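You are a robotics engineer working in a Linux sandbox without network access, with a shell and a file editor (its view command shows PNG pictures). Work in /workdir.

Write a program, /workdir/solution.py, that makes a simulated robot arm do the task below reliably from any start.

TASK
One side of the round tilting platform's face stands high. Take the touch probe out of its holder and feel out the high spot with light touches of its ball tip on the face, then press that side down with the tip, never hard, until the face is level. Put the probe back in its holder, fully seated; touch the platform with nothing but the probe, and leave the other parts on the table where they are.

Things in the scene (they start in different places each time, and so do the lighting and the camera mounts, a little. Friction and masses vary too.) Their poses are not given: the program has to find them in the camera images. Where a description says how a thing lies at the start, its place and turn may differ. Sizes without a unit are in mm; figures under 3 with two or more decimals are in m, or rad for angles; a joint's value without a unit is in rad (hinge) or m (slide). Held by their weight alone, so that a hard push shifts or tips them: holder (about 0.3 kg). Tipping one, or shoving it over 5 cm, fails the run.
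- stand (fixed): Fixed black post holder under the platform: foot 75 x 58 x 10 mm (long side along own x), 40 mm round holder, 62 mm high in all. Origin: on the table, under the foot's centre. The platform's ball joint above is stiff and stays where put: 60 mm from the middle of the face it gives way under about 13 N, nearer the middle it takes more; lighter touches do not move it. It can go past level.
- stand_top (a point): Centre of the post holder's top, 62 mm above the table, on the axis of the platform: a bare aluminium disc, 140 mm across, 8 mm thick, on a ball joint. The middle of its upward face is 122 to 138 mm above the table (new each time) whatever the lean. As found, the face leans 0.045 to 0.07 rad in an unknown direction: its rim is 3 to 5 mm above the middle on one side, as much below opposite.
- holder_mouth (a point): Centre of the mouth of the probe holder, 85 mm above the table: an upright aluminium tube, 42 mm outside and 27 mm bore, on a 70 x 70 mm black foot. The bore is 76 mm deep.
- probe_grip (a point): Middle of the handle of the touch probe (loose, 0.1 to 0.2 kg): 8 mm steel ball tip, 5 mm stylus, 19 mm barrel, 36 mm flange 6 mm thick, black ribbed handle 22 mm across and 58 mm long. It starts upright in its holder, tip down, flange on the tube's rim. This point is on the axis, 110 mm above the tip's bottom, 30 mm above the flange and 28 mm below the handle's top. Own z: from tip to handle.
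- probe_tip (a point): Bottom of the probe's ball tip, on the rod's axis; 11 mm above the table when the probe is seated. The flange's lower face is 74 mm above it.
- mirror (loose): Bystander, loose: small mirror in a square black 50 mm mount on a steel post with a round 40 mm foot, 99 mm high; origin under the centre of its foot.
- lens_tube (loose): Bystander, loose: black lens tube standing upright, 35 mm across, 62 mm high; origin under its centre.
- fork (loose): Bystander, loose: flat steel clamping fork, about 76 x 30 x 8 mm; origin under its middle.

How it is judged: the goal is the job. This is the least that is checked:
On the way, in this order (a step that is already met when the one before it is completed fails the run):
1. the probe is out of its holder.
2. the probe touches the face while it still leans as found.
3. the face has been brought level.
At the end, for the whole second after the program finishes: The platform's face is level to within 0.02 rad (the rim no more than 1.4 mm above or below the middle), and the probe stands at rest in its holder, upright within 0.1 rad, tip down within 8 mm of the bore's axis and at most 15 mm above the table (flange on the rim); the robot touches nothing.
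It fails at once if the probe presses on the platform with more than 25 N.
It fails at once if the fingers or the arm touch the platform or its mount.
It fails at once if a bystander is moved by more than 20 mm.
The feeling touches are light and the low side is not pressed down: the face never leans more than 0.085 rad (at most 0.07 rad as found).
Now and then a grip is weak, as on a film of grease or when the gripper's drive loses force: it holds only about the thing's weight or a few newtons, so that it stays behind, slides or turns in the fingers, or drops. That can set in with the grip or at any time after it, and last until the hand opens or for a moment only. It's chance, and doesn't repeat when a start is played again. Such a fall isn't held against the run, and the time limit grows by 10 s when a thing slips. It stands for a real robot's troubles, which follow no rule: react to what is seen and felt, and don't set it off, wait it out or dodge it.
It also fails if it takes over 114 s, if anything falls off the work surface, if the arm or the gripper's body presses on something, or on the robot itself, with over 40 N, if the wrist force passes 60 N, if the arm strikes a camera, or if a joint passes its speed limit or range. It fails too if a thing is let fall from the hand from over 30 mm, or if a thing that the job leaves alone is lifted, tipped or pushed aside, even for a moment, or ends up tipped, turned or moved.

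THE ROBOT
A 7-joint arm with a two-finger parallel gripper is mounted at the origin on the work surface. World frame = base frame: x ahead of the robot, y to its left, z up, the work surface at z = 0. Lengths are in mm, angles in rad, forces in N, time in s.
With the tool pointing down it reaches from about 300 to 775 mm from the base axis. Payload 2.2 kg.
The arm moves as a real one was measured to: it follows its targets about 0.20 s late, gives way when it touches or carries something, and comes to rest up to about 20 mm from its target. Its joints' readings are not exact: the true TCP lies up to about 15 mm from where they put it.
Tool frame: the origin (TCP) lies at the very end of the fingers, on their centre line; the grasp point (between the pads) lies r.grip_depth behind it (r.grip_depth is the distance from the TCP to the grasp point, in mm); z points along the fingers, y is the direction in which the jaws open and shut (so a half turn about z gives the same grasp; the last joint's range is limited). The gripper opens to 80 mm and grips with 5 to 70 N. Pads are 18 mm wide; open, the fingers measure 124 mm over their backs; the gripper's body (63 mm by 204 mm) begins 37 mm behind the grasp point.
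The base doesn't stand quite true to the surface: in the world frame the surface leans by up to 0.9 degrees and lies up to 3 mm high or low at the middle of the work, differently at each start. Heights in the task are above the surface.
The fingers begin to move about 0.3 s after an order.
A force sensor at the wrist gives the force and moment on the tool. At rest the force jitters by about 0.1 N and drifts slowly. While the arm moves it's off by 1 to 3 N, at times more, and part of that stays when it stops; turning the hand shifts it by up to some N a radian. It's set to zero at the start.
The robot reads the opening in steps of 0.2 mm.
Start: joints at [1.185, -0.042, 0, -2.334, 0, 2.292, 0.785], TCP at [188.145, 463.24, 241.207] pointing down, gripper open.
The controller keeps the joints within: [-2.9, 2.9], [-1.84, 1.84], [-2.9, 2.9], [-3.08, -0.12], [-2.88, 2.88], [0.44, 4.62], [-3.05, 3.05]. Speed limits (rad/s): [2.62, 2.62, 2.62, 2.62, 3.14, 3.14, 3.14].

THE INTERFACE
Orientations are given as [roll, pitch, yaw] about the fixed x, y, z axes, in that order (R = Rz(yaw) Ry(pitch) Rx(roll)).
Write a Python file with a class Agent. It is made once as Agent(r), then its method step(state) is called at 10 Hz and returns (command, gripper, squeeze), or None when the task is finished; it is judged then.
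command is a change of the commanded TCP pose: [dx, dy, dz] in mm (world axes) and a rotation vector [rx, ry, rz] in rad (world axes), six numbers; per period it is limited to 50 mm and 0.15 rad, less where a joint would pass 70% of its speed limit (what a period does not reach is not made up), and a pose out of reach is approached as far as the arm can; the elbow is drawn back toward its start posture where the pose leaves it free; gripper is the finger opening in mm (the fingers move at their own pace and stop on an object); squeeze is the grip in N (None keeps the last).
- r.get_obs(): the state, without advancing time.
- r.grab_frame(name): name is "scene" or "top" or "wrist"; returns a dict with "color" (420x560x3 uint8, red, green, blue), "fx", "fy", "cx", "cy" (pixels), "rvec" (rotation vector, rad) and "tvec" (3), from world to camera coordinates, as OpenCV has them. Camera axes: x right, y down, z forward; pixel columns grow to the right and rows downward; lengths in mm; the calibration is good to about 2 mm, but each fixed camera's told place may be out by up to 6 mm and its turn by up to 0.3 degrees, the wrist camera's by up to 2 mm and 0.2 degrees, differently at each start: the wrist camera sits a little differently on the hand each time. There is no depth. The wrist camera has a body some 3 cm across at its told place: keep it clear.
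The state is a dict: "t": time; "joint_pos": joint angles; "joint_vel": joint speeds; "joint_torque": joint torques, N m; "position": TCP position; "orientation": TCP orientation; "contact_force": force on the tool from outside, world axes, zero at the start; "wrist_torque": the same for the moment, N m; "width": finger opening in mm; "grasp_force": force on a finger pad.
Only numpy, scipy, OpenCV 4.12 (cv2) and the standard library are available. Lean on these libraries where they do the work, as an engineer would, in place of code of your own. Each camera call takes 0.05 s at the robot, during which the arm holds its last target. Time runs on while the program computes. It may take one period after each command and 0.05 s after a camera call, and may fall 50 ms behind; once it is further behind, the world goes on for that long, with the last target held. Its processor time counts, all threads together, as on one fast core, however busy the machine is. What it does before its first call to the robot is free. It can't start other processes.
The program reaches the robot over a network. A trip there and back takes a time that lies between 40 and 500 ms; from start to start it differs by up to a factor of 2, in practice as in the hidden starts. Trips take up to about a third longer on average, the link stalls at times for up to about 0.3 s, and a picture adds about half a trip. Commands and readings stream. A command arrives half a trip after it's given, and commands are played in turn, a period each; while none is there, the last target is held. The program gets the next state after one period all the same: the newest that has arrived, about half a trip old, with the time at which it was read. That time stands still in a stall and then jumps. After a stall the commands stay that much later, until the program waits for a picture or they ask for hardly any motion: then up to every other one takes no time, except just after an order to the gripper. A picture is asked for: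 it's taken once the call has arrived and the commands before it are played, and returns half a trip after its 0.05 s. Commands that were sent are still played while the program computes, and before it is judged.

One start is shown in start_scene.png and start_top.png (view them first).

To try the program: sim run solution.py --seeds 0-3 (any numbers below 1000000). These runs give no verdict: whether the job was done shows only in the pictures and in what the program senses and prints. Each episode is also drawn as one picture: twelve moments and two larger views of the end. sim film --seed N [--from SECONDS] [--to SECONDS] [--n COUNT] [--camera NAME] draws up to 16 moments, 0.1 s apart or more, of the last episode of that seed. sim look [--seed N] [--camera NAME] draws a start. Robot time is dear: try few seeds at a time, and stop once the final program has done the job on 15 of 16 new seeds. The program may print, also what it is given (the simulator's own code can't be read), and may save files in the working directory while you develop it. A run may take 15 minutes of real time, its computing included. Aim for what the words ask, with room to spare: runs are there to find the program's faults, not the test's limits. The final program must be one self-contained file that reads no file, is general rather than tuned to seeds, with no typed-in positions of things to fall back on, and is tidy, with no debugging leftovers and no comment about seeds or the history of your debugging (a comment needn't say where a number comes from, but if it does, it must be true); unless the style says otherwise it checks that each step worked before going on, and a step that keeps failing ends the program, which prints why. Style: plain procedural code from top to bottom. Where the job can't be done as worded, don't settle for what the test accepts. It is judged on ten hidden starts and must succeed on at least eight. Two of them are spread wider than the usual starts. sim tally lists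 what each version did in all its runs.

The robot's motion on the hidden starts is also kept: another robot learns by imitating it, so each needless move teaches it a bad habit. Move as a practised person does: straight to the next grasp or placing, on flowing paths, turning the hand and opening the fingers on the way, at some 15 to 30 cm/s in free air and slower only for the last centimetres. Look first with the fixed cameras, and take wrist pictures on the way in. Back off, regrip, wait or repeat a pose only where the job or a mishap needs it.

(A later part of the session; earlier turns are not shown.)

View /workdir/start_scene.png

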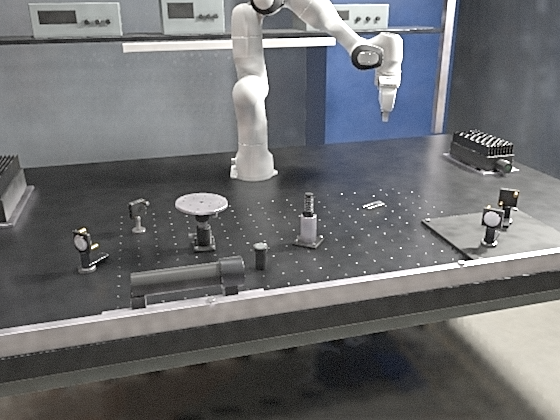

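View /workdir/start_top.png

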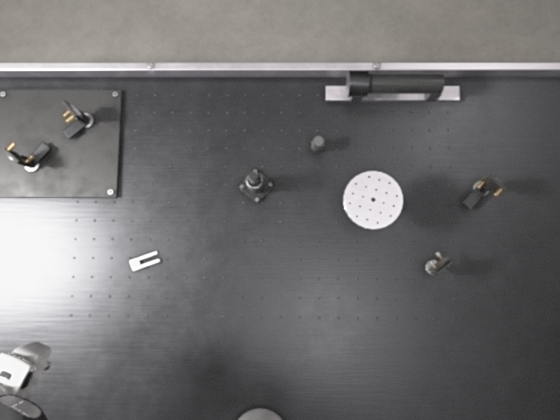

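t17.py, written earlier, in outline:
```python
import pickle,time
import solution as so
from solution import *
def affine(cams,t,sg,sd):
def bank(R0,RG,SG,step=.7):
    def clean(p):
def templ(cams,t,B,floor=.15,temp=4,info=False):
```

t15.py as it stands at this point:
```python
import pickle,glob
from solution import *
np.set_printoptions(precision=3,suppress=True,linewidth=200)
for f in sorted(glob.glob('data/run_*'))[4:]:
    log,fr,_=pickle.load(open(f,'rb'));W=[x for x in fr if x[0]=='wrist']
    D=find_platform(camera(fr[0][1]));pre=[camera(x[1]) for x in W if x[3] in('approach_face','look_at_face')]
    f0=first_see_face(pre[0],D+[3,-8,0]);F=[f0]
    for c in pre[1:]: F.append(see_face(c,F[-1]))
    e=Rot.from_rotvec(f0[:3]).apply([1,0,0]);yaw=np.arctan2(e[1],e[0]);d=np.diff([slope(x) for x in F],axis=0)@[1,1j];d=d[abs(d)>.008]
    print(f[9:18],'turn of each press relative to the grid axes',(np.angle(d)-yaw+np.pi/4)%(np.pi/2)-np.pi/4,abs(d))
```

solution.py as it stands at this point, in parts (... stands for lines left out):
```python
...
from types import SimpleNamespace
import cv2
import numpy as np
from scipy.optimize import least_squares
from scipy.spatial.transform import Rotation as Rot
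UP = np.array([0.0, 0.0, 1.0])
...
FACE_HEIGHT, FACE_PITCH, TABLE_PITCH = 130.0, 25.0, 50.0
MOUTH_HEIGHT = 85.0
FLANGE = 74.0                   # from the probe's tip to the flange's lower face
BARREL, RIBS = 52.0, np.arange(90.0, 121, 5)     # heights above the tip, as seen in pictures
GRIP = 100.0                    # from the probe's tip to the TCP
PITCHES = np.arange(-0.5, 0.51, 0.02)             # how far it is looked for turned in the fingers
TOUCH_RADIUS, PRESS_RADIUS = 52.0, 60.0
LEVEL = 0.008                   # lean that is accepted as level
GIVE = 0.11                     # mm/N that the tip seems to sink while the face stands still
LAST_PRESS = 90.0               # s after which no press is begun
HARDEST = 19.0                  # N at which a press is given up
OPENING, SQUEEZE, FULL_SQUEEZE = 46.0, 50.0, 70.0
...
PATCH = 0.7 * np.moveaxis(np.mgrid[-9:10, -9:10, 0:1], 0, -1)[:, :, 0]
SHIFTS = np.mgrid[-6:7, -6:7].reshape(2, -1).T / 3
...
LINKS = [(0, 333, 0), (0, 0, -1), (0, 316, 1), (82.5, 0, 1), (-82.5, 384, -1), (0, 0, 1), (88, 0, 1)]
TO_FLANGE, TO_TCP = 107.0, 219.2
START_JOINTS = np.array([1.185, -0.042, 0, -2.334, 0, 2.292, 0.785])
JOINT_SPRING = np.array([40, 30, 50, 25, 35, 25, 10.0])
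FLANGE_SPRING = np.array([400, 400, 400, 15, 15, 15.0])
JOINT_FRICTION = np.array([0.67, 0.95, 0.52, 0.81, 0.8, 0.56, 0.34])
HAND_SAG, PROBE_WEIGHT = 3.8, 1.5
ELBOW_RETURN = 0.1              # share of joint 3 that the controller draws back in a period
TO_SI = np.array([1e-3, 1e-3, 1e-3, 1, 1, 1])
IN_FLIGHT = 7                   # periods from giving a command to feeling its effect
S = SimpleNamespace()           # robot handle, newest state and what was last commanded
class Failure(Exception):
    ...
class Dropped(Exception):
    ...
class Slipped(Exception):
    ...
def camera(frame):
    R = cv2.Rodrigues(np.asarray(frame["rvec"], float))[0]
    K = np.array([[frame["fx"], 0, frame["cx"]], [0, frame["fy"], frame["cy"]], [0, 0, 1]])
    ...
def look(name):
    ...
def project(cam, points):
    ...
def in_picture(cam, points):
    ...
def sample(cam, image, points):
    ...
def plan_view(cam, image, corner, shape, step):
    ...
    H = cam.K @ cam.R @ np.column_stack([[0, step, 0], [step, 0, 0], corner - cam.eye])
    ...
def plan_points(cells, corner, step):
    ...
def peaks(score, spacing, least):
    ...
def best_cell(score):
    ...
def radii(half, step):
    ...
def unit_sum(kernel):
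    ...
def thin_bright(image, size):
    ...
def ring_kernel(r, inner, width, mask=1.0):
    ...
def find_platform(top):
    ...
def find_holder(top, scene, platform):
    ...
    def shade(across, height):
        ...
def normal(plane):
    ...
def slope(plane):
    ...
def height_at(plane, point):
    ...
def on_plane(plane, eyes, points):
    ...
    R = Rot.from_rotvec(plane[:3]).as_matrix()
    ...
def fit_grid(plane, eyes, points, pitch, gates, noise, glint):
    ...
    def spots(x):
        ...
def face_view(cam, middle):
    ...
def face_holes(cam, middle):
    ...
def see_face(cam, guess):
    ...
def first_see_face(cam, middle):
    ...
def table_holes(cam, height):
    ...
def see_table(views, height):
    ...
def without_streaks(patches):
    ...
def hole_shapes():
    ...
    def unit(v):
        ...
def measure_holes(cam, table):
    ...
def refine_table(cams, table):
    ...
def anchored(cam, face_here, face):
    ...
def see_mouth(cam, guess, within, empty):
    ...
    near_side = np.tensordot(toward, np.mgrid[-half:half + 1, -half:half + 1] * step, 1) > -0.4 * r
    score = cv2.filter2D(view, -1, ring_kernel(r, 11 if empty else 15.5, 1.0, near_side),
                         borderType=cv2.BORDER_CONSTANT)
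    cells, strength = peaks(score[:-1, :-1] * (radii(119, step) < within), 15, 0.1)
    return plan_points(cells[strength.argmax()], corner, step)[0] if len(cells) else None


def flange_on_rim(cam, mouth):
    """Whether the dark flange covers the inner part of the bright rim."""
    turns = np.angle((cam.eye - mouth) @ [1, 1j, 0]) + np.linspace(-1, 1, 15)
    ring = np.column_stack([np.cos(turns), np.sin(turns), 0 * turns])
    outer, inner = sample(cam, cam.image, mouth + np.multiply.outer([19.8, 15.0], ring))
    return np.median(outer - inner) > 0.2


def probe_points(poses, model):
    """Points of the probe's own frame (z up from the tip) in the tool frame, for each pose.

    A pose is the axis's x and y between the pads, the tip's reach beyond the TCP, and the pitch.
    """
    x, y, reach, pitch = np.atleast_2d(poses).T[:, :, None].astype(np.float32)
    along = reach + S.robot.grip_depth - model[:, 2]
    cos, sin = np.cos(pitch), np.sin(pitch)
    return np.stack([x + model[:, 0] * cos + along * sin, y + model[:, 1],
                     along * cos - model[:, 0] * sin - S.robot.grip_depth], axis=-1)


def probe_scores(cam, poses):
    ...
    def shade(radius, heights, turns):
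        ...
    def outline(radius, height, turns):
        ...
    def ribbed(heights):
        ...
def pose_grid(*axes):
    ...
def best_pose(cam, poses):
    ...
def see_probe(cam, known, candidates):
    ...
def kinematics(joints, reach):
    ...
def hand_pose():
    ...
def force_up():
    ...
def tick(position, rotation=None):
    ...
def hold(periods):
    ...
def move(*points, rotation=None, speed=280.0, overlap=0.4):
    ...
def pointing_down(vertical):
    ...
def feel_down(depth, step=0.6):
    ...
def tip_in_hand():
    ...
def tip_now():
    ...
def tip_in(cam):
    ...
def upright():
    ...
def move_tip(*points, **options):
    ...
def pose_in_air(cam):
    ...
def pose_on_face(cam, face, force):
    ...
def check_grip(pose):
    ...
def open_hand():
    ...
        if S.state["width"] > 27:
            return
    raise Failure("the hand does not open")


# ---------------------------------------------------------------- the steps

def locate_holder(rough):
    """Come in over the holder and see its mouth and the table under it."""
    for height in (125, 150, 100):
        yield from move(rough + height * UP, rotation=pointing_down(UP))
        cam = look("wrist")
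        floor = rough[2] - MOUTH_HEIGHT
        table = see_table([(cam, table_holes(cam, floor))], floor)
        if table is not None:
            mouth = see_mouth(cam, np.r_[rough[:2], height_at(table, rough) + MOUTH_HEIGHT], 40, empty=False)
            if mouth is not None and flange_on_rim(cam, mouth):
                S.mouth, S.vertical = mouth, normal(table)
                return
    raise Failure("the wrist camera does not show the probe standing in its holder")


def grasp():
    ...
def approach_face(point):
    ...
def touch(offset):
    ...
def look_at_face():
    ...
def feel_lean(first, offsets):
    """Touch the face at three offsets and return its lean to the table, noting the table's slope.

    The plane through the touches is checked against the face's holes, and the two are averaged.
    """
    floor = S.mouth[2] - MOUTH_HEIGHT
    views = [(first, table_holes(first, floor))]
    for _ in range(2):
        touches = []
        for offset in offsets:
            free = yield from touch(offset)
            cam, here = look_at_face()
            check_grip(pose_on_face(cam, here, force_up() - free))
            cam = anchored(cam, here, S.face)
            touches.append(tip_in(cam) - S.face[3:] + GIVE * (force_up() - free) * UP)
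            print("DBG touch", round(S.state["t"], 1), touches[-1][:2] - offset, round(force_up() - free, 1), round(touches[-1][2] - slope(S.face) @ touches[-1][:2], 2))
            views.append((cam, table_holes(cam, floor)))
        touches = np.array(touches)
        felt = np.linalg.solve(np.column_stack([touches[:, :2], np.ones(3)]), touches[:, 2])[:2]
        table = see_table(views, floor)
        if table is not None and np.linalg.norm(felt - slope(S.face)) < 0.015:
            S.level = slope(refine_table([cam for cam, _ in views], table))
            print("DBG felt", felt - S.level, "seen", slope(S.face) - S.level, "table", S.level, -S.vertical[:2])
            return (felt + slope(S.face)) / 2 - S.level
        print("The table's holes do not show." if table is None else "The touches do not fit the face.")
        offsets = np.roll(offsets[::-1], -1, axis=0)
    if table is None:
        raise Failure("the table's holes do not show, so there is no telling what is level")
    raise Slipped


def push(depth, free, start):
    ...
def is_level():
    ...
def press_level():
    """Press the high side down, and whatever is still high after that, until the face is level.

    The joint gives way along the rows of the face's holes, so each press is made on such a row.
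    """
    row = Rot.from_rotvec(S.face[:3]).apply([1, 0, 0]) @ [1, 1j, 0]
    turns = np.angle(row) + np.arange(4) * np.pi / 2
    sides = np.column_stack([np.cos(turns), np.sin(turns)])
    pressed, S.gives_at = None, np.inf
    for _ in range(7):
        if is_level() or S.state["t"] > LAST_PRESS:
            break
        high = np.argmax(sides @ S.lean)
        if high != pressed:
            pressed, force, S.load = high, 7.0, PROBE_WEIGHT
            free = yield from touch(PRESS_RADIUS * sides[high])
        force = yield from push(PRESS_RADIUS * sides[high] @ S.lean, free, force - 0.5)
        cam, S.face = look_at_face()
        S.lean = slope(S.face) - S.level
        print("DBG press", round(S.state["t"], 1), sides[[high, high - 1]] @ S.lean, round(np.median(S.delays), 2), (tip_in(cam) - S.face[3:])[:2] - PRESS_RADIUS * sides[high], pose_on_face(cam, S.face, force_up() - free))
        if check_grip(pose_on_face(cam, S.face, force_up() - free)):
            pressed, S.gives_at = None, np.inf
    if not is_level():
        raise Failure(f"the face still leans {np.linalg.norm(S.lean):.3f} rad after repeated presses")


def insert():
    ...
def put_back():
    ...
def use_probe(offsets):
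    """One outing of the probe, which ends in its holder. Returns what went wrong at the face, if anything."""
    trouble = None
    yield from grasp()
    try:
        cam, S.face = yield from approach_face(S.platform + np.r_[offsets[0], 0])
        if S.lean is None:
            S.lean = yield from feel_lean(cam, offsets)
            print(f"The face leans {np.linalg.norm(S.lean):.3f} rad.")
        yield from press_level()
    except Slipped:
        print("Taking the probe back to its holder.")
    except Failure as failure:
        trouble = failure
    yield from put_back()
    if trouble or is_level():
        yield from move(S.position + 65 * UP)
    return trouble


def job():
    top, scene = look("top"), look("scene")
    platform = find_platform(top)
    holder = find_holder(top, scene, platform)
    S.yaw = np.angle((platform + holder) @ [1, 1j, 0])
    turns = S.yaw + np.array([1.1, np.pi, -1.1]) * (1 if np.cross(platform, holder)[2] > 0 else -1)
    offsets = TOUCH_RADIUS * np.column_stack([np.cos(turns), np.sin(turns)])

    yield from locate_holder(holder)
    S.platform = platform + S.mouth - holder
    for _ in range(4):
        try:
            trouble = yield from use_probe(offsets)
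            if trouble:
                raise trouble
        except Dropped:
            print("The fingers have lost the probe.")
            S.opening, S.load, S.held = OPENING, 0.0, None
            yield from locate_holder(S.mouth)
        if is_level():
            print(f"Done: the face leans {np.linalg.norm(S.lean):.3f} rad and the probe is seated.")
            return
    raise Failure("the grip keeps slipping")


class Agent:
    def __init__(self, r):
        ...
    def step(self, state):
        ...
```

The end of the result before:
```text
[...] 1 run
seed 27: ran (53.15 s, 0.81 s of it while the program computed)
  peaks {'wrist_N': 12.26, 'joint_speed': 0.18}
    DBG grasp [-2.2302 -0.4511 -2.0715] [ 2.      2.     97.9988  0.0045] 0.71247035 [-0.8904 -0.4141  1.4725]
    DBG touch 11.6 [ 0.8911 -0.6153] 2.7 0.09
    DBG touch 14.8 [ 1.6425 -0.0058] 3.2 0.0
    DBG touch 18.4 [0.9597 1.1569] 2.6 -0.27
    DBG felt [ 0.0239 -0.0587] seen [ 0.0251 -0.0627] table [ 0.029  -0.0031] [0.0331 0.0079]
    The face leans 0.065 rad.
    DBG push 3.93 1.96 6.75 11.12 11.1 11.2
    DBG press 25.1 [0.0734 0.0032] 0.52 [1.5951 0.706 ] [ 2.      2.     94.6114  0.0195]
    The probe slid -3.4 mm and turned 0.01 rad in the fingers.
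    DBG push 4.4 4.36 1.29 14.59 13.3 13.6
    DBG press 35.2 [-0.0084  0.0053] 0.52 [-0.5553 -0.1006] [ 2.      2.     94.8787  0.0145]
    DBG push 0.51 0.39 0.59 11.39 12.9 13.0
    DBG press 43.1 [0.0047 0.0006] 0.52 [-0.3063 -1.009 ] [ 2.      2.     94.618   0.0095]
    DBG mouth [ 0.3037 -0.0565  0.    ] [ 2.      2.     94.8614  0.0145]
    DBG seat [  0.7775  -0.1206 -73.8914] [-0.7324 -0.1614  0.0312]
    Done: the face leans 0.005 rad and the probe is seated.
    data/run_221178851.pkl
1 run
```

```bash
cd /workdir; cat > t20.py <<'E'
from t17 import *
S.hole_shapes=hole_shapes();E={k:[] for k in('raw','affine','half','mean')}
for r in RUN:
    fr=pickle.load(open('data/run_%s.pkl'%r['name'],'rb'))[1];pre=[camera(x[1]) for x in fr if x[3]=='look_at_face']
    t=refine_table(r['pre'],r['tpre']);lv=slope(r['fv'])-slope(refine_table(r['ver'],r['tver']));raw=slope(r['f1'])-slope(t)-lv
    F=[see_face(c,r['f0']) for c in pre[:3]];rd=np.array([slope(f)-slope(r['f0']) for f in F]);A=np.array([np.r_[c.eye[:2],1] for c in pre[:3]])
    c=np.r_[r['last'].eye[:2],1]@np.linalg.solve(A,rd)
    E['raw'].append(raw);E['affine'].append(raw-c);E['half'].append(raw-(c+rd.mean(0))/2);E['mean'].append(raw-rd.mean(0))
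for k,e in E.items(): e=np.array(e);print(k,e.mean(0),np.sqrt((e**2).mean(0)),np.sort(np.linalg.norm(e,axis=1))[-3:])
E
OPENBLAS_NUM_THREADS=1 python3 t20.py; ls -t pics | head -3
```

```bash
cd /workdir; cp "$(ls -t pics/film_*_26.png | head -1)" f.png
```

View /workdir/f.png

```text
raw [-0.0002  0.0002] [0.0036 0.0028] [0.0056 0.0059 0.0082]
affine [0.     0.0005] [0.0035 0.0018] [0.0054 0.006  0.0061]
half [0.0004 0.0001] [0.0034 0.0019] [0.0052 0.0055 0.0069]
mean [ 0.0007 -0.0002] [0.0035 0.0024] [0.0054 0.0058 0.0078]
film_51_27.png
film_50_26.png
film_49_25.png
```

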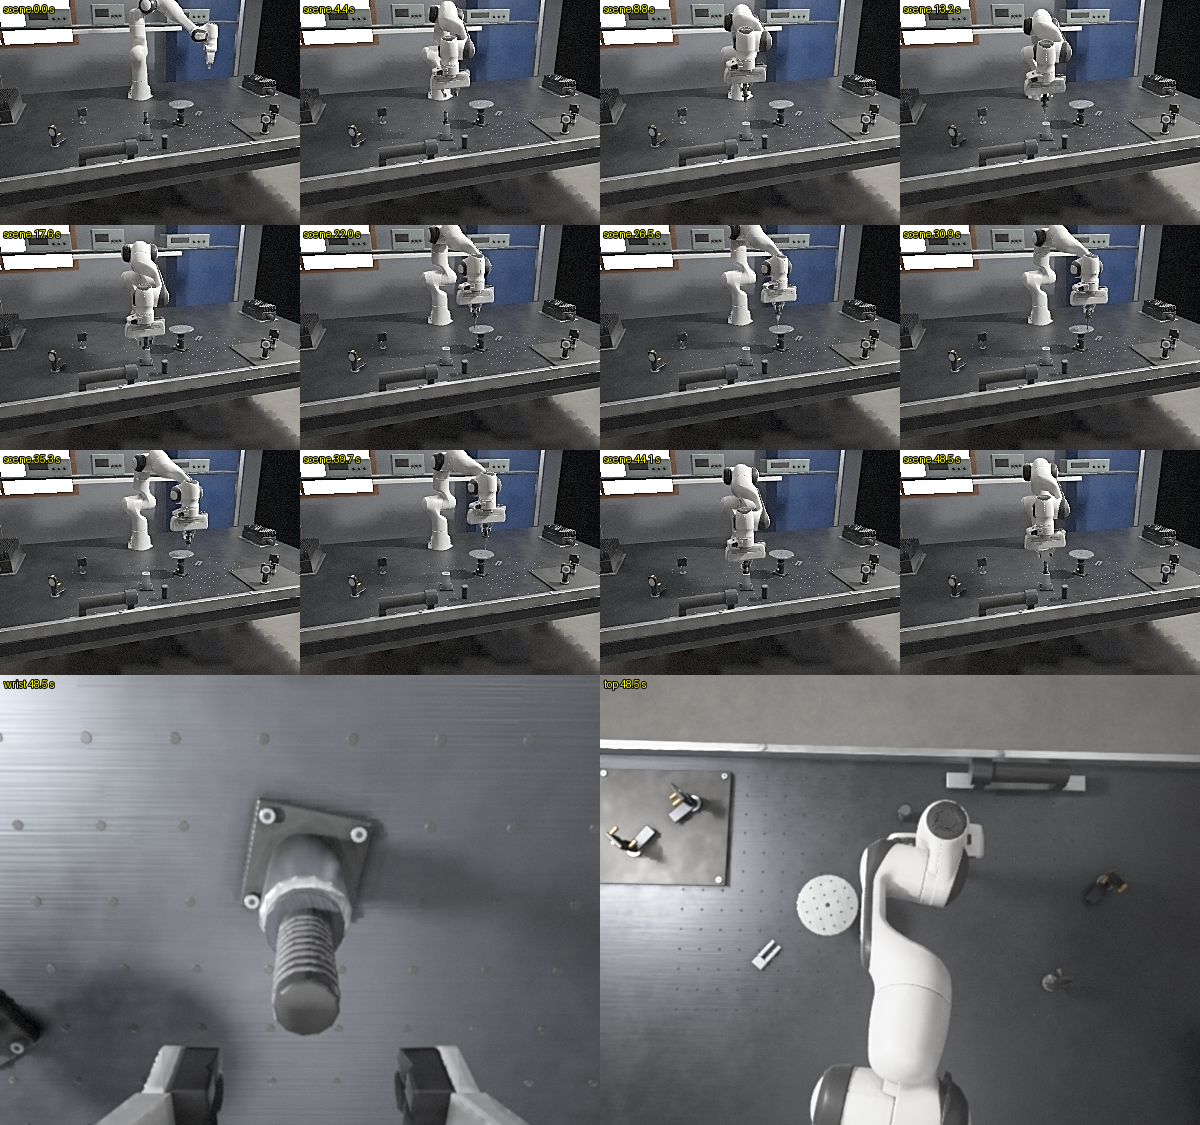

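```bash
cd /workdir; cp solution.py solution_dbg.py; python3 - <<'E'
import re
s=open('solution.py').read()
def rep(a,b):
    global s
    assert s.count(a)==1,a
    s=s.replace(a,b)
s=re.sub(r' *print\("DBG.*\n','',s)
rep('''    """Touch the face at three offsets and return its lean to the table, noting the table's slope.

    The plane through the touches is checked against the face's holes, and the two are averaged.
''','''    """Touch the face at three offsets and return its lean to the table.

    The plane through the touches is checked against the face's holes, and the two are averaged.
    How a level face reads differs a little from place to place; S.level notes that as a linear fit.
''')
rep("        touches = []\n","        touches, misreadings = [], []\n")
rep("            views.append((cam, table_holes(cam, floor)))\n","            misreadings.append(slope(here) - slope(S.face))\n            views.append((cam, table_holes(cam, floor)))\n")
rep('''        felt = np.linalg.solve(np.column_stack([touches[:, :2], np.ones(3)]), touches[:, 2])[:2]
''','''        places = np.column_stack([touches[:, :2], np.ones(3)])
        felt = np.linalg.solve(places, touches[:, 2])[:2]
''')
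rep('''            S.level = slope(refine_table([cam for cam, _ in views], table))
            return (felt + slope(S.face)) / 2 - S.level
''','''            level = slope(refine_table([cam for cam, _ in views], table))
            S.level = np.linalg.solve(places, level + np.array(misreadings))
            return (felt + slope(S.face)) / 2 - level
''')
rep("        S.lean = slope(S.face) - S.level\n","""        S.lean = slope(S.face) - np.r_[PRESS_RADIUS * sides[high], 1] @ S.level
        print(f"After a press the face leans {np.linalg.norm(S.lean):.3f} rad.")
""")
rep('''def locate_holder(rough):''','''def seated_at(cam, guess, within):
    """The holder's mouth if the picture shows the probe standing in it, else None."""
    mouth = see_mouth(cam, guess, within, empty=False)
    return mouth if mouth is not None and flange_on_rim(cam, mouth) else None


def locate_holder(rough):''')
rep('''see_mouth(cam, np.r_[rough[:2], height_at(table, rough) + MOUTH_HEIGHT], 40, empty=False)
            if mouth is not None and flange_on_rim(cam, mouth):''','''seated_at(cam, np.r_[rough[:2], height_at(table, rough) + MOUTH_HEIGHT], 40)
            if mouth is not None:''')
rep('''        yield from move(S.position + 65 * UP)
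''','''        yield from move(S.position + 75 * UP)
        if seated_at(look("wrist"), S.mouth, 12) is None:
            raise Failure("the probe does not show as seated after letting go")
''')
open('solution.py','w').write(s)
E
cat > t21.py <<'E'
import pickle,glob
from solution import *
for f in sorted(glob.glob('data/run_*')):
    log,fr,_=pickle.load(open(f,'rb'))
    if any(x[3]=='job' and x[0]=='wrist' for x in fr[8:]) or not any(x[3]=='put_back' for x in fr): continue
    top=camera(fr[0][1]);H=find_holder(top,camera(fr[1][1]),find_platform(top));c=camera(fr[2][1]);t=see_table([(c,table_holes(c,0))],0)
    M=seated_at(c,np.r_[H[:2],height_at(t,H)+85],40);e=seated_at(camera(fr[-3][1]),M,12)
    print(f[9:18],None if e is None else (e-M).round(1),'empty:',seated_at(camera([x for x in fr if x[3]=='put_back'][0][1]),M,40))
E
OPENBLAS_NUM_THREADS=1 python3 t21.py; awk 'length>120' solution.py; grep -n DBG solution.py; wc -l solution.py
```

```text
218354395 [0.3 0.6 0. ] empty: [471.57640918  54.74211248  87.61223313]
218358315 [-2.4 -1.7  0. ] empty: [626.09006657   2.91227328  90.7690525 ]
218360958 [-0.2  0.1  0. ] empty: [ 633.80343648 -308.34206359   94.80695773]
218364617 [-0.3  1.   0. ] empty: [ 649.31416036 -194.74196287   90.7239    ]
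219540426 [-0.4  0.2  0. ] empty: [666.94906105  10.22140925  94.69806404]
219601512 [-0.3 -0.   0. ] empty: [ 432.23550901 -321.67462955   91.20008565]
219654866 [-0.3 -0.1  0. ] empty: [ 491.4647711  -222.73423223   92.14488828]
219690710 [-0.9  0.8  0. ] empty: [705.24461272   4.37474631  98.77297878]
219700097 [-1.7  0.6  0. ] empty: [594.74438216 121.63585785  93.55890467]
219708577 [-1.1  0.6  0. ] empty: [ 435.10280672 -284.62755258   86.15064917]
219751309 [-0.4 -0.2  0. ] empty: [522.59947507  93.79723697  90.24458665]
219782394 [ 0.6 -0.5  0. ] empty: [ 560.07343662 -194.52143085   95.60539144]
220988528 [-0.2  0.2  0. ] empty: [ 496.86994947 -349.06366683   94.7284917 ]
221105296 [-1.5  0.9  0. ] empty: None
221178851 [-0.5 -0.2  0. ] empty: [481.05044357 121.35644116  92.72669177]
857 solution.py
```

```bash
cd /workdir; grep -c '' solution.py; grep '^def ' solution.py | sed 's/(.*//' | sort | uniq -d; grep -c '^$' solution.py
cat > t22.py <<'E'
import pickle,glob
from solution import *
np.set_printoptions(precision=2,suppress=True,linewidth=200)
rows=[[],[],[]]
def cues(cam,m):
    a=np.angle((cam.eye-m)@[1,1j,0]);turns=a+np.linspace(-1,1,15);ring=np.column_stack([np.cos(turns),np.sin(turns),0*turns])
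    v=sample(cam,cam.image,m+np.multiply.outer([19.8,17,15,13,11],ring));o=np.median(v[0]-v[1:],axis=1)
    z=np.arange(14,58,.5);p=m+11*ring[4:11,None]+z[:,None]*UP;w=sample(cam,cam.image,p);f=abs(np.sum((w-w.mean(1,keepdims=True))*np.hanning(len(z))*np.exp(2j*np.pi*z/5),1))/len(z)*4
    return np.r_[o,np.median(f)*10]
for f in sorted(glob.glob('data/run_*')):
    log,fr,_=pickle.load(open(f,'rb'))
    if not any(x[3]=='put_back' for x in fr): continue
    top=camera(fr[0][1]);H=find_holder(top,camera(fr[1][1]),find_platform(top));c=camera(fr[2][1]);t=see_table([(c,table_holes(c,0))],0)
    M=see_mouth(c,np.r_[H[:2],height_at(t,H)+85],40,False);rows[0].append(cues(c,M))
    c=camera([x for x in fr if x[3]=='put_back'][0][1]);m=see_mouth(c,M,12,False)
    if m is not None: rows[2].append(cues(c,m))
    if not any(x[3]=='job' and x[0]=='wrist' for x in fr[8:]): c=camera(fr[-3][1]);rows[1].append(cues(c,see_mouth(c,M,12,False)))
for n,r in zip(('first','end','empty'),rows): print(n,len(r),np.min(r,0),np.median(r,0),np.max(r,0))
E
OPENBLAS_NUM_THREADS=1 python3 t22.py
```

```text
857
176
first 30 [0.34 0.48 0.52 0.57 0.09] [0.56 0.6  0.64 0.76 0.3 ] [0.77 0.79 0.87 0.92 0.8 ]
end 15 [0.23 0.44 0.45 0.44 0.9 ] [0.52 0.6  0.67 0.75 2.15] [0.62 0.76 0.77 0.85 2.59]
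empty 29 [0.   0.14 0.14 0.14 0.01] [0.19 0.3  0.3  0.26 0.02] [0.39 0.48 0.51 0.42 0.06]
```

```bash
cd /workdir; python3 - <<'E'
s=open('solution.py').read()
def rep(a,b):
    global s
    assert s.count(a)==1,a
    s=s.replace(a,b)
a=s.index('def flange_on_rim');b=s.index('def probe_points')
s=s[:a]+'''def handle_above(cam, mouth):
    """Whether the handle's ribs, 5 mm apart, show above the mouth."""
    turns = np.angle((cam.eye - mouth) @ [1, 1j, 0]) + np.linspace(-0.45, 0.45, 7)
    ring = 11 * np.column_stack([np.cos(turns), np.sin(turns), 0 * turns])
    heights = np.arange(14, 58, 0.5)
    shades = sample(cam, cam.image, mouth + ring[:, None] + np.outer(heights, UP))
    wave = np.hanning(len(heights)) * np.exp(2j * np.pi * heights / 5) * 4 / len(heights)
    return np.median(abs((shades - shades.mean(axis=1, keepdims=True)) @ wave)) > 0.02


'''+s[b:]
a=s.index('def seated_at');b=s.index('def locate_holder');s=s[:a]+s[b:]
rep('''seated_at(cam, np.r_[rough[:2], height_at(table, rough) + MOUTH_HEIGHT], 40)''','''see_mouth(cam, np.r_[rough[:2], height_at(table, rough) + MOUTH_HEIGHT], 40, empty=False)''')
rep('"the wrist camera does not show the probe standing in its holder")\n','''"the wrist camera does not show the holder and the table")


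def confirm_seated():
    """With the hand empty, go to just above the handle and see that the probe stands in its holder."""
    yield from move(S.mouth + 100 * S.vertical, rotation=pointing_down(S.vertical))
    for _ in range(2):
        cam = look("wrist")
        mouth = see_mouth(cam, S.mouth, 20, empty=False)
        if mouth is not None and handle_above(cam, mouth):
            S.mouth = mouth
            return
    raise Failure("the probe is neither in the fingers nor standing in its holder")
''')
rep('''        yield from move(S.position + 75 * UP)
        if seated_at(look("wrist"), S.mouth, 12) is None:
            raise Failure("the probe does not show as seated after letting go")
''','''        yield from confirm_seated()
''')
rep("            yield from locate_holder(S.mouth)\n","            yield from confirm_seated()\n")
open('solution.py','w').write(s)
E
sim run solution.py --seeds 100-105 | grep -v printed:
```

```text
seed 100: ran (40.37 s, 0.72 s of it while the program computed)
  peaks (forces smoothed over 0.04 s; joint_speed as a share of its limit): {'wrist_N': 12.24, 'joint_speed': 0.21}
    The fingers have lost the probe.
    The face leans 0.062 rad.
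    After a press the face leans 0.005 rad.
    Done: the face leans 0.005 rad and the probe is seated.
seed 101: ran (37.23 s, 0.7 s of it while the program computed)
  peaks (forces smoothed over 0.04 s; joint_speed as a share of its limit): {'wrist_N': 12.99, 'joint_speed': 0.19}
    The face leans 0.044 rad.
    After a press the face leans 0.007 rad.
    Done: the face leans 0.007 rad and the probe is seated.
seed 102: ran (39.2 s, 0.71 s of it while the program computed)
  peaks (forces smoothed over 0.04 s; joint_speed as a share of its limit): {'wrist_N': 11.41, 'joint_speed': 0.23}
    The fingers have lost the probe.
    The face leans 0.059 rad.
    After a press the face leans 0.006 rad.
    Done: the face leans 0.006 rad and the probe is seated.
seed 103: ran (38.29 s, 0.68 s of it while the program computed)
  peaks (forces smoothed over 0.04 s; joint_speed as a share of its limit): {'wrist_N': 12.25, 'joint_speed': 0.24}
    The face leans 0.069 rad.
    After a press the face leans 0.005 rad.
    Done: the face leans 0.005 rad and the probe is seated.
seed 104: ran (39.42 s, 0.71 s of it while the program computed)
  peaks (forces smoothed over 0.04 s; joint_speed as a share of its limit): {'wrist_N': 11.1, 'joint_speed': 0.22}
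    The face leans 0.067 rad.
    After a press the face leans 0.005 rad.
    Done: the face leans 0.005 rad and the probe is seated.
seed 105: ran (38.48 s, 0.72 s of it while the program computed)
  peaks (forces smoothed over 0.04 s; joint_speed as a share of its limit): {'wrist_N': 12.52, 'joint_speed': 0.2}
    The face leans 0.051 rad.
    After a press the face leans 0.005 rad.
    Done: the face leans 0.005 rad and the probe is seated.
seed 100 drawn, picture: /workdir/pics/film_57_100.png
seed 101 drawn, picture: /workdir/pics/film_57_101.png
seed 102 drawn, picture: /workdir/pics/film_57_102.png
seed 103 drawn, picture: /workdir/pics/film_57_103.png
seed 104 drawn, picture: /workdir/pics/film_57_104.png
seed 105 drawn, picture: /workdir/pics/film_57_105.png
6 run
```

```bash
cd /workdir; sim film --seed 100 --from 5 --to 12.5 --n 16 --camera wrist; cp "pics/$(ls -t pics | head -1)" f1.png; sim film --seed 102 --from 4.5 --to 12 --n 16 --camera wrist;  cp "pics/$(ls -t pics | head -1)" f2.png
```

View /workdir/f1.png

View /workdir/f2.png

```text
picture: /workdir/pics/part_0_100.png
picture: /workdir/pics/part_1_102.png
```

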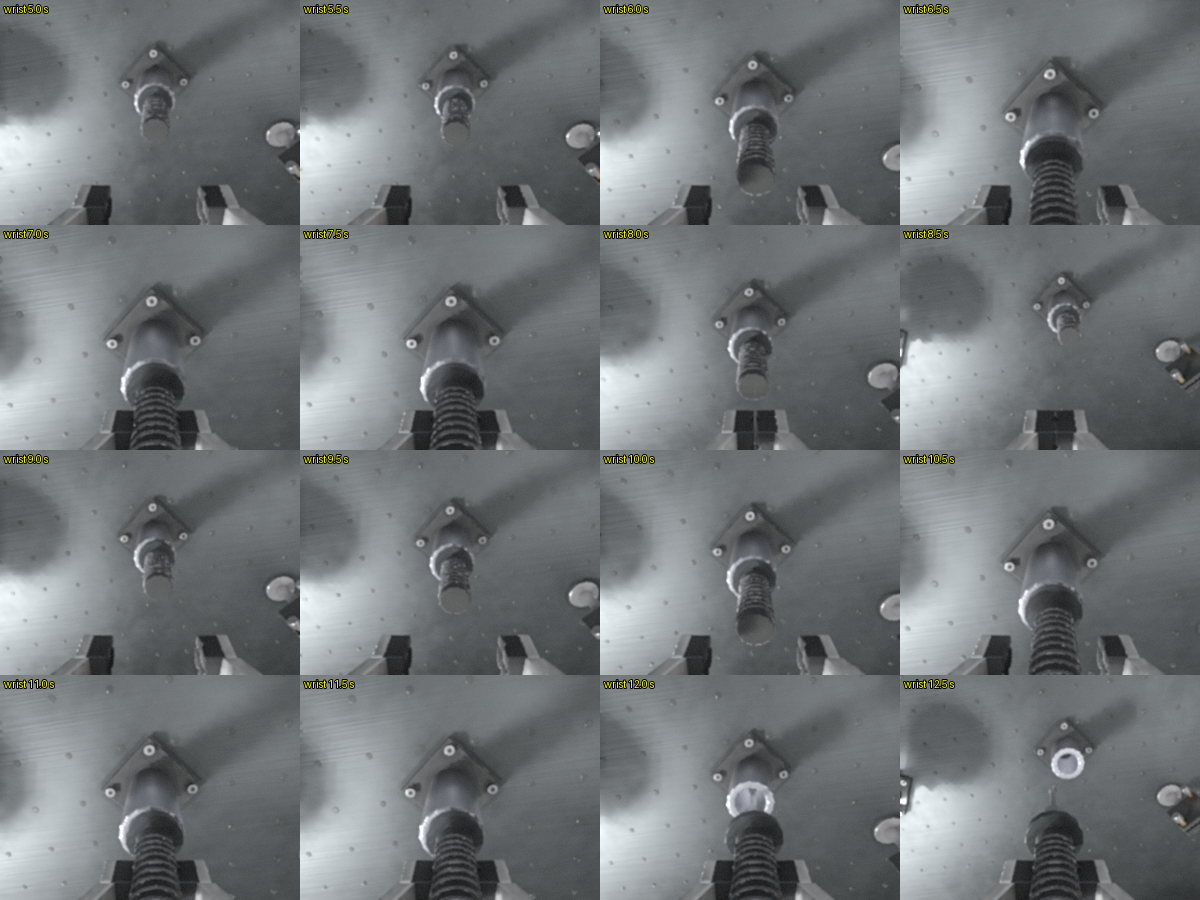

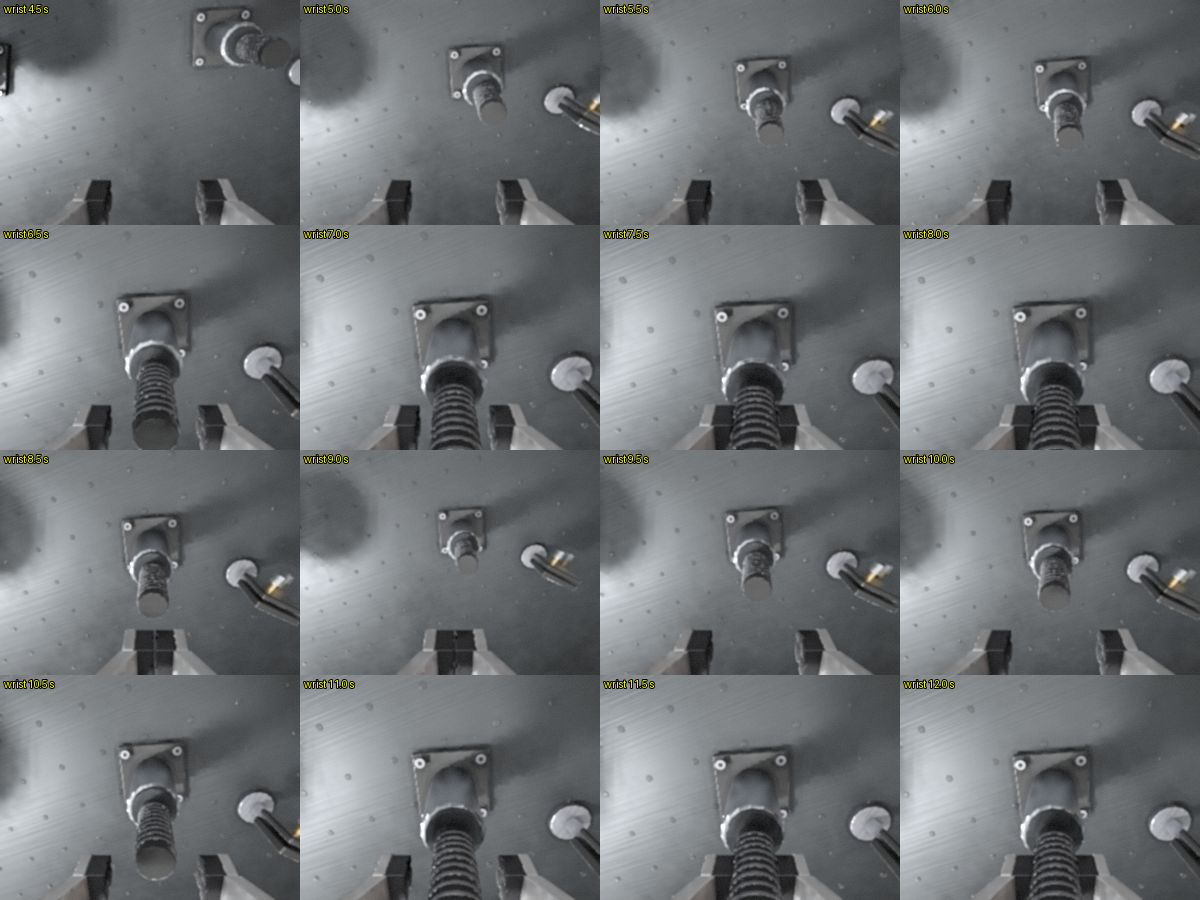

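```bash
cd /workdir; sim run solution.py --seeds 106-110 | grep -v 'printed:\|drawn' | sed 's/ (forces.*limit)//'; sim run solution.py --seeds 111-115 | grep -v 'printed:\|drawn'| sed 's/ (forces.*limit)//'
python3 - <<'E'
import glob,cv2,numpy as np,os
T=[]
for s in range(100,116):
    im=cv2.imread(max(glob.glob('pics/film_*_%d.png'%s),key=os.path.getmtime));t=np.vstack([im[0:225,0:300],im[450:675,900:1200]]);t=np.hstack([t,im[675:1125,200:480]]);cv2.putText(t,str(s),(310,440),0,.8,(0,255,255),2);T.append(cv2.resize(t,None,fx=.85,fy=.85))
cv2.imwrite('m.png',np.vstack([np.hstack(T[i:i+4]) for i in range(0,16,4)]))
E
```

View /workdir/m.png

```text
seed 106: ran (38.3 s, 0.53 s of it while the program computed)
  peaks: {'wrist_N': 11.38, 'joint_speed': 0.29}
    The face leans 0.053 rad.
    After a press the face leans 0.002 rad.
    Done: the face leans 0.002 rad and the probe is seated.
seed 107: ran (39.43 s, 0.72 s of it while the program computed)
  peaks: {'wrist_N': 12.11, 'joint_speed': 0.23}
    The face leans 0.052 rad.
    After a press the face leans 0.005 rad.
    Done: the face leans 0.005 rad and the probe is seated.
seed 108: ran (38.8 s, 0.68 s of it while the program computed)
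  peaks: {'wrist_N': 12.77, 'joint_speed': 0.25}
    The face leans 0.051 rad.
    After a press the face leans 0.002 rad.
    Done: the face leans 0.002 rad and the probe is seated.
seed 109: ran (37.8 s, 0.72 s of it while the program computed)
  peaks: {'wrist_N': 12.52, 'joint_speed': 0.21}
    The face leans 0.049 rad.
    After a press the face leans 0.006 rad.
    Done: the face leans 0.006 rad and the probe is seated.
seed 110: ran (38.97 s, 0.56 s of it while the program computed)
  peaks: {'wrist_N': 12.04, 'joint_speed': 0.22}
    The face leans 0.061 rad.
    After a press the face leans 0.005 rad.
    Done: the face leans 0.005 rad and the probe is seated.
5 run
seed 111: ran (37.48 s, 0.63 s of it while the program computed)
  peaks: {'wrist_N': 11.77, 'joint_speed': 0.24}
    The face leans 0.054 rad.
    After a press the face leans 0.007 rad.
    Done: the face leans 0.007 rad and the probe is seated.
seed 112: ran (48.06 s, 0.67 s of it while the program computed)
  peaks: {'wrist_N': 11.22, 'joint_speed': 0.24}
    The face leans 0.068 rad.
    After a press the face leans 0.008 rad.
    After a press the face leans 0.005 rad.
    Done: the face leans 0.005 rad and the probe is seated.
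seed 113: ran (36.48 s, 0.59 s of it while the program computed)
  peaks: {'wrist_N': 12.54, 'joint_speed': 0.26}
    The face leans 0.051 rad.
    After a press the face leans 0.003 rad.
    Done: the face leans 0.003 rad and the probe is seated.
seed 114: ran (36.38 s, 0.54 s of it while the program computed)
  peaks: {'wrist_N': 11.8, 'joint_speed': 0.2}
    The face leans 0.051 rad.
    After a press the face leans 0.002 rad.
    Done: the face leans 0.002 rad and the probe is seated.
seed 115: ran (36.08 s, 0.72 s of it while the program computed)
  peaks: {'wrist_N': 12.61, 'joint_speed': 0.21}
    The face leans 0.046 rad.
    After a press the face leans 0.003 rad.
    Done: the face leans 0.003 rad and the probe is seated.
5 run
```

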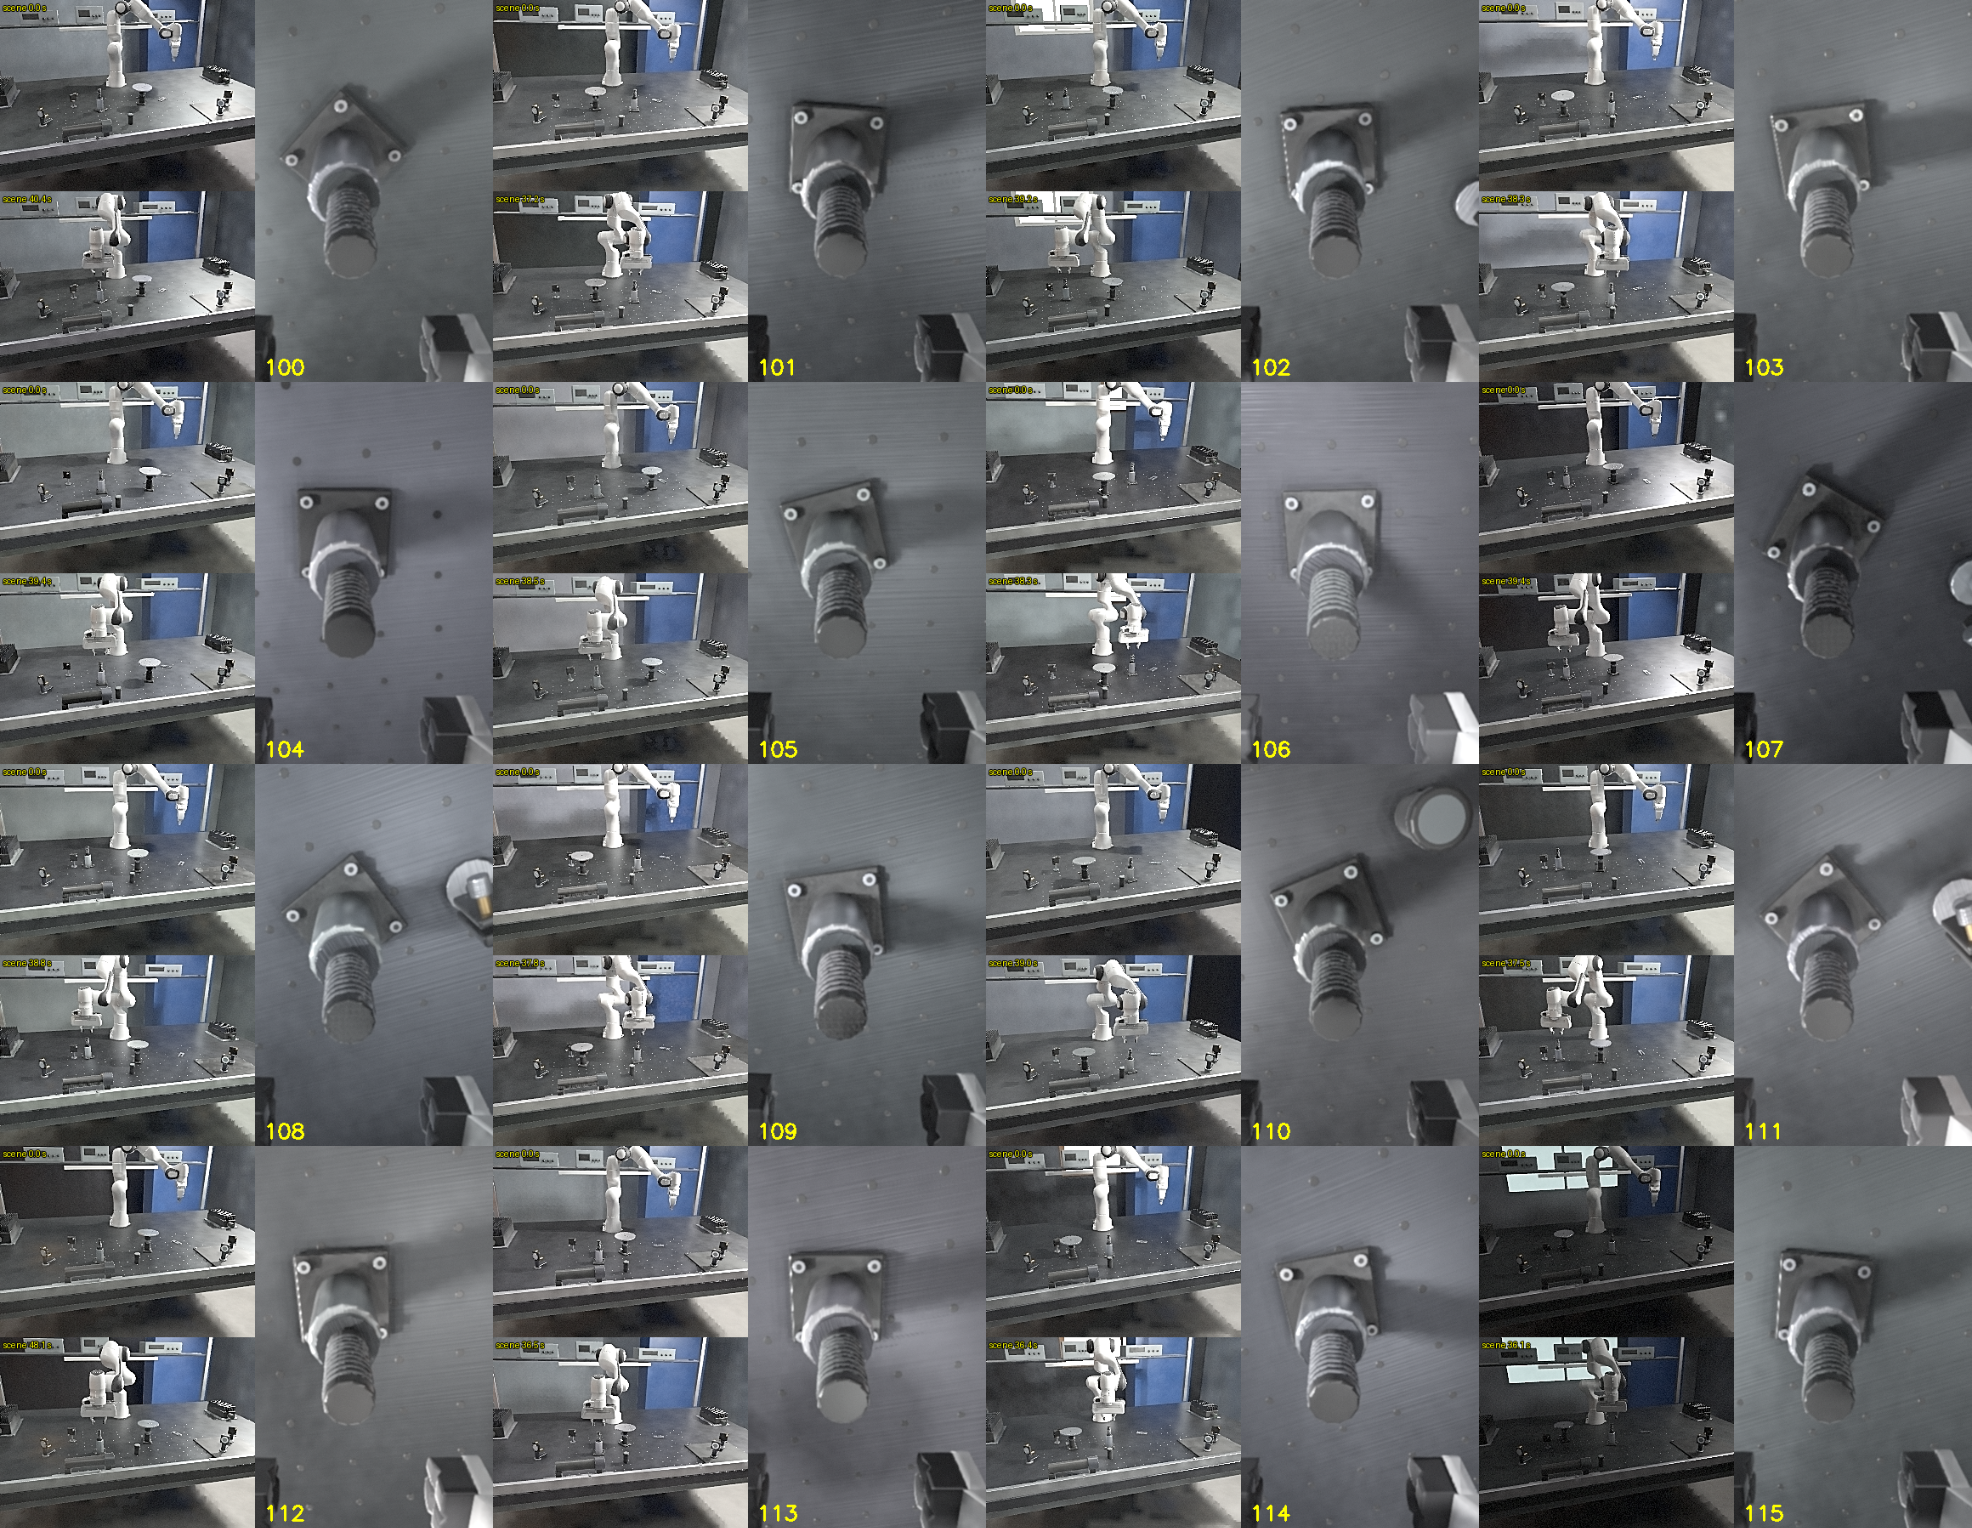

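```bash
cd /workdir; sim tally | tail -8; grep -n -i 'seed\|dbg\|open(\|pickle' solution.py; python3 - <<'E'
import re
s=open('solution.py').read()
print('unused:',[n for n in set(re.findall(r'^def (\w+)',s,re.M)+re.findall(r'\b[A-Z][A-Z_]{3,}\b',s)) if len(re.findall(r'\b%s\b'%n,s))<2])
E
sed -n 1,62p solution.py; mkdir -p dev; for f in *.py *.sh *.pkl *.png; do case $f in solution.py|start_*) ;; *) mv $f dev/;; esac; done; mv data dev/; ls
```

```text
version 6, dev.py: 4 runs, on seeds 5-8; peak wrist force 12 N, highest fall 0 mm, largest shift of a thing to be left alone 0 mm
version 7, dev.py: 6 runs, on seeds 9-14; peak wrist force 12 N, highest fall 0 mm, largest shift of a thing to be left alone 0 mm
version 8, dev.py: 8 runs, on seeds 10,15-21; peak wrist force 17 N, highest fall 0 mm, largest shift of a thing to be left alone 0 mm
version 9, dev.py: 6 runs, on seeds 15,17-18,22-24; peak wrist force 14 N, highest fall 0 mm, largest shift of a thing to be left alone 0 mm
version 10, dev.py: 1 runs, on seeds 25; peak wrist force 13 N, highest fall 0 mm, largest shift of a thing to be left alone 0 mm
version 11, dev.py: 1 runs, on seeds 26; peak wrist force 12 N, highest fall 0 mm, largest shift of a thing to be left alone 0 mm
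version 12, dev.py: 1 runs, on seeds 27; peak wrist force 12 N, highest fall 0 mm, largest shift of a thing to be left alone 0 mm
version 13, solution.py as it stands: 16 runs, on seeds 100-115; peak wrist force 13 N, highest fall 0 mm, largest shift of a thing to be left alone 0 mm
unused: ['WARP_INVERSE_MAP', 'MORPH_TOPHAT', 'BORDER_CONSTANT', 'INTER_AREA', 'MORPH_ELLIPSE']
"""Level the tilting platform with the touch probe, then put the probe back.

The fixed cameras find the holder and the platform. Three light touches give the face's lean.
The robot's own frame is not level, so the wrist camera supplies the datum: the face's middle
for the touch heights and the table's hole grid for what is level. Lengths in mm, angles in rad.
"""
from types import SimpleNamespace

import cv2
import numpy as np
from scipy.optimize import least_squares
from scipy.spatial.transform import Rotation as Rot

UP = np.array([0.0, 0.0, 1.0])

# The things
FACE_HEIGHT, FACE_PITCH, TABLE_PITCH = 130.0, 25.0, 50.0
MOUTH_HEIGHT = 85.0
FLANGE = 74.0                   # from the probe's tip to the flange's lower face
BARREL, RIBS = 52.0, np.arange(90.0, 121, 5)     # heights above the tip, as seen in pictures
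GRIP = 100.0                    # from the probe's tip to the TCP
PITCHES = np.arange(-0.5, 0.51, 0.02)             # how far it is looked for turned in the fingers
TOUCH_RADIUS, PRESS_RADIUS = 52.0, 60.0
LEVEL = 0.008                   # lean that is accepted as level
GIVE = 0.11                     # mm/N that the tip seems to sink while the face stands still
LAST_PRESS = 90.0               # s after which no press is begun
HARDEST = 19.0                  # N at which a press is given up
OPENING, SQUEEZE, FULL_SQUEEZE = 46.0, 50.0, 70.0

# Where a table hole is sampled, and the shifts from its expected place that are tried
PATCH = 0.7 * np.moveaxis(np.mgrid[-9:10, -9:10, 0:1], 0, -1)[:, :, 0]
SHIFTS = np.mgrid[-6:7, -6:7].reshape(2, -1).T / 3

# The arm: its geometry, and a model of its springs, friction and sag
LINKS = [(0, 333, 0), (0, 0, -1), (0, 316, 1), (82.5, 0, 1), (-82.5, 384, -1), (0, 0, 1), (88, 0, 1)]
TO_FLANGE, TO_TCP = 107.0, 219.2
START_JOINTS = np.array([1.185, -0.042, 0, -2.334, 0, 2.292, 0.785])
JOINT_SPRING = np.array([40, 30, 50, 25, 35, 25, 10.0])
FLANGE_SPRING = np.array([400, 400, 400, 15, 15, 15.0])
JOINT_FRICTION = np.array([0.67, 0.95, 0.52, 0.81, 0.8, 0.56, 0.34])
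HAND_SAG, PROBE_WEIGHT = 3.8, 1.5
ELBOW_RETURN = 0.1              # share of joint 3 that the controller draws back in a period
TO_SI = np.array([1e-3, 1e-3, 1e-3, 1, 1, 1])
IN_FLIGHT = 7                   # periods from giving a command to feeling its effect

S = SimpleNamespace()           # robot handle, newest state and what was last commanded


class Failure(Exception):
    """A step keeps failing; the text says why."""


class Dropped(Exception):
    """The fingers have lost the probe."""


class Slipped(Exception):
    """The probe has moved so far in the fingers that it has to be gripped anew."""


# ---------------------------------------------------------------- pictures

dev
pics
solution.py
start_scene.png
start_top.png
```

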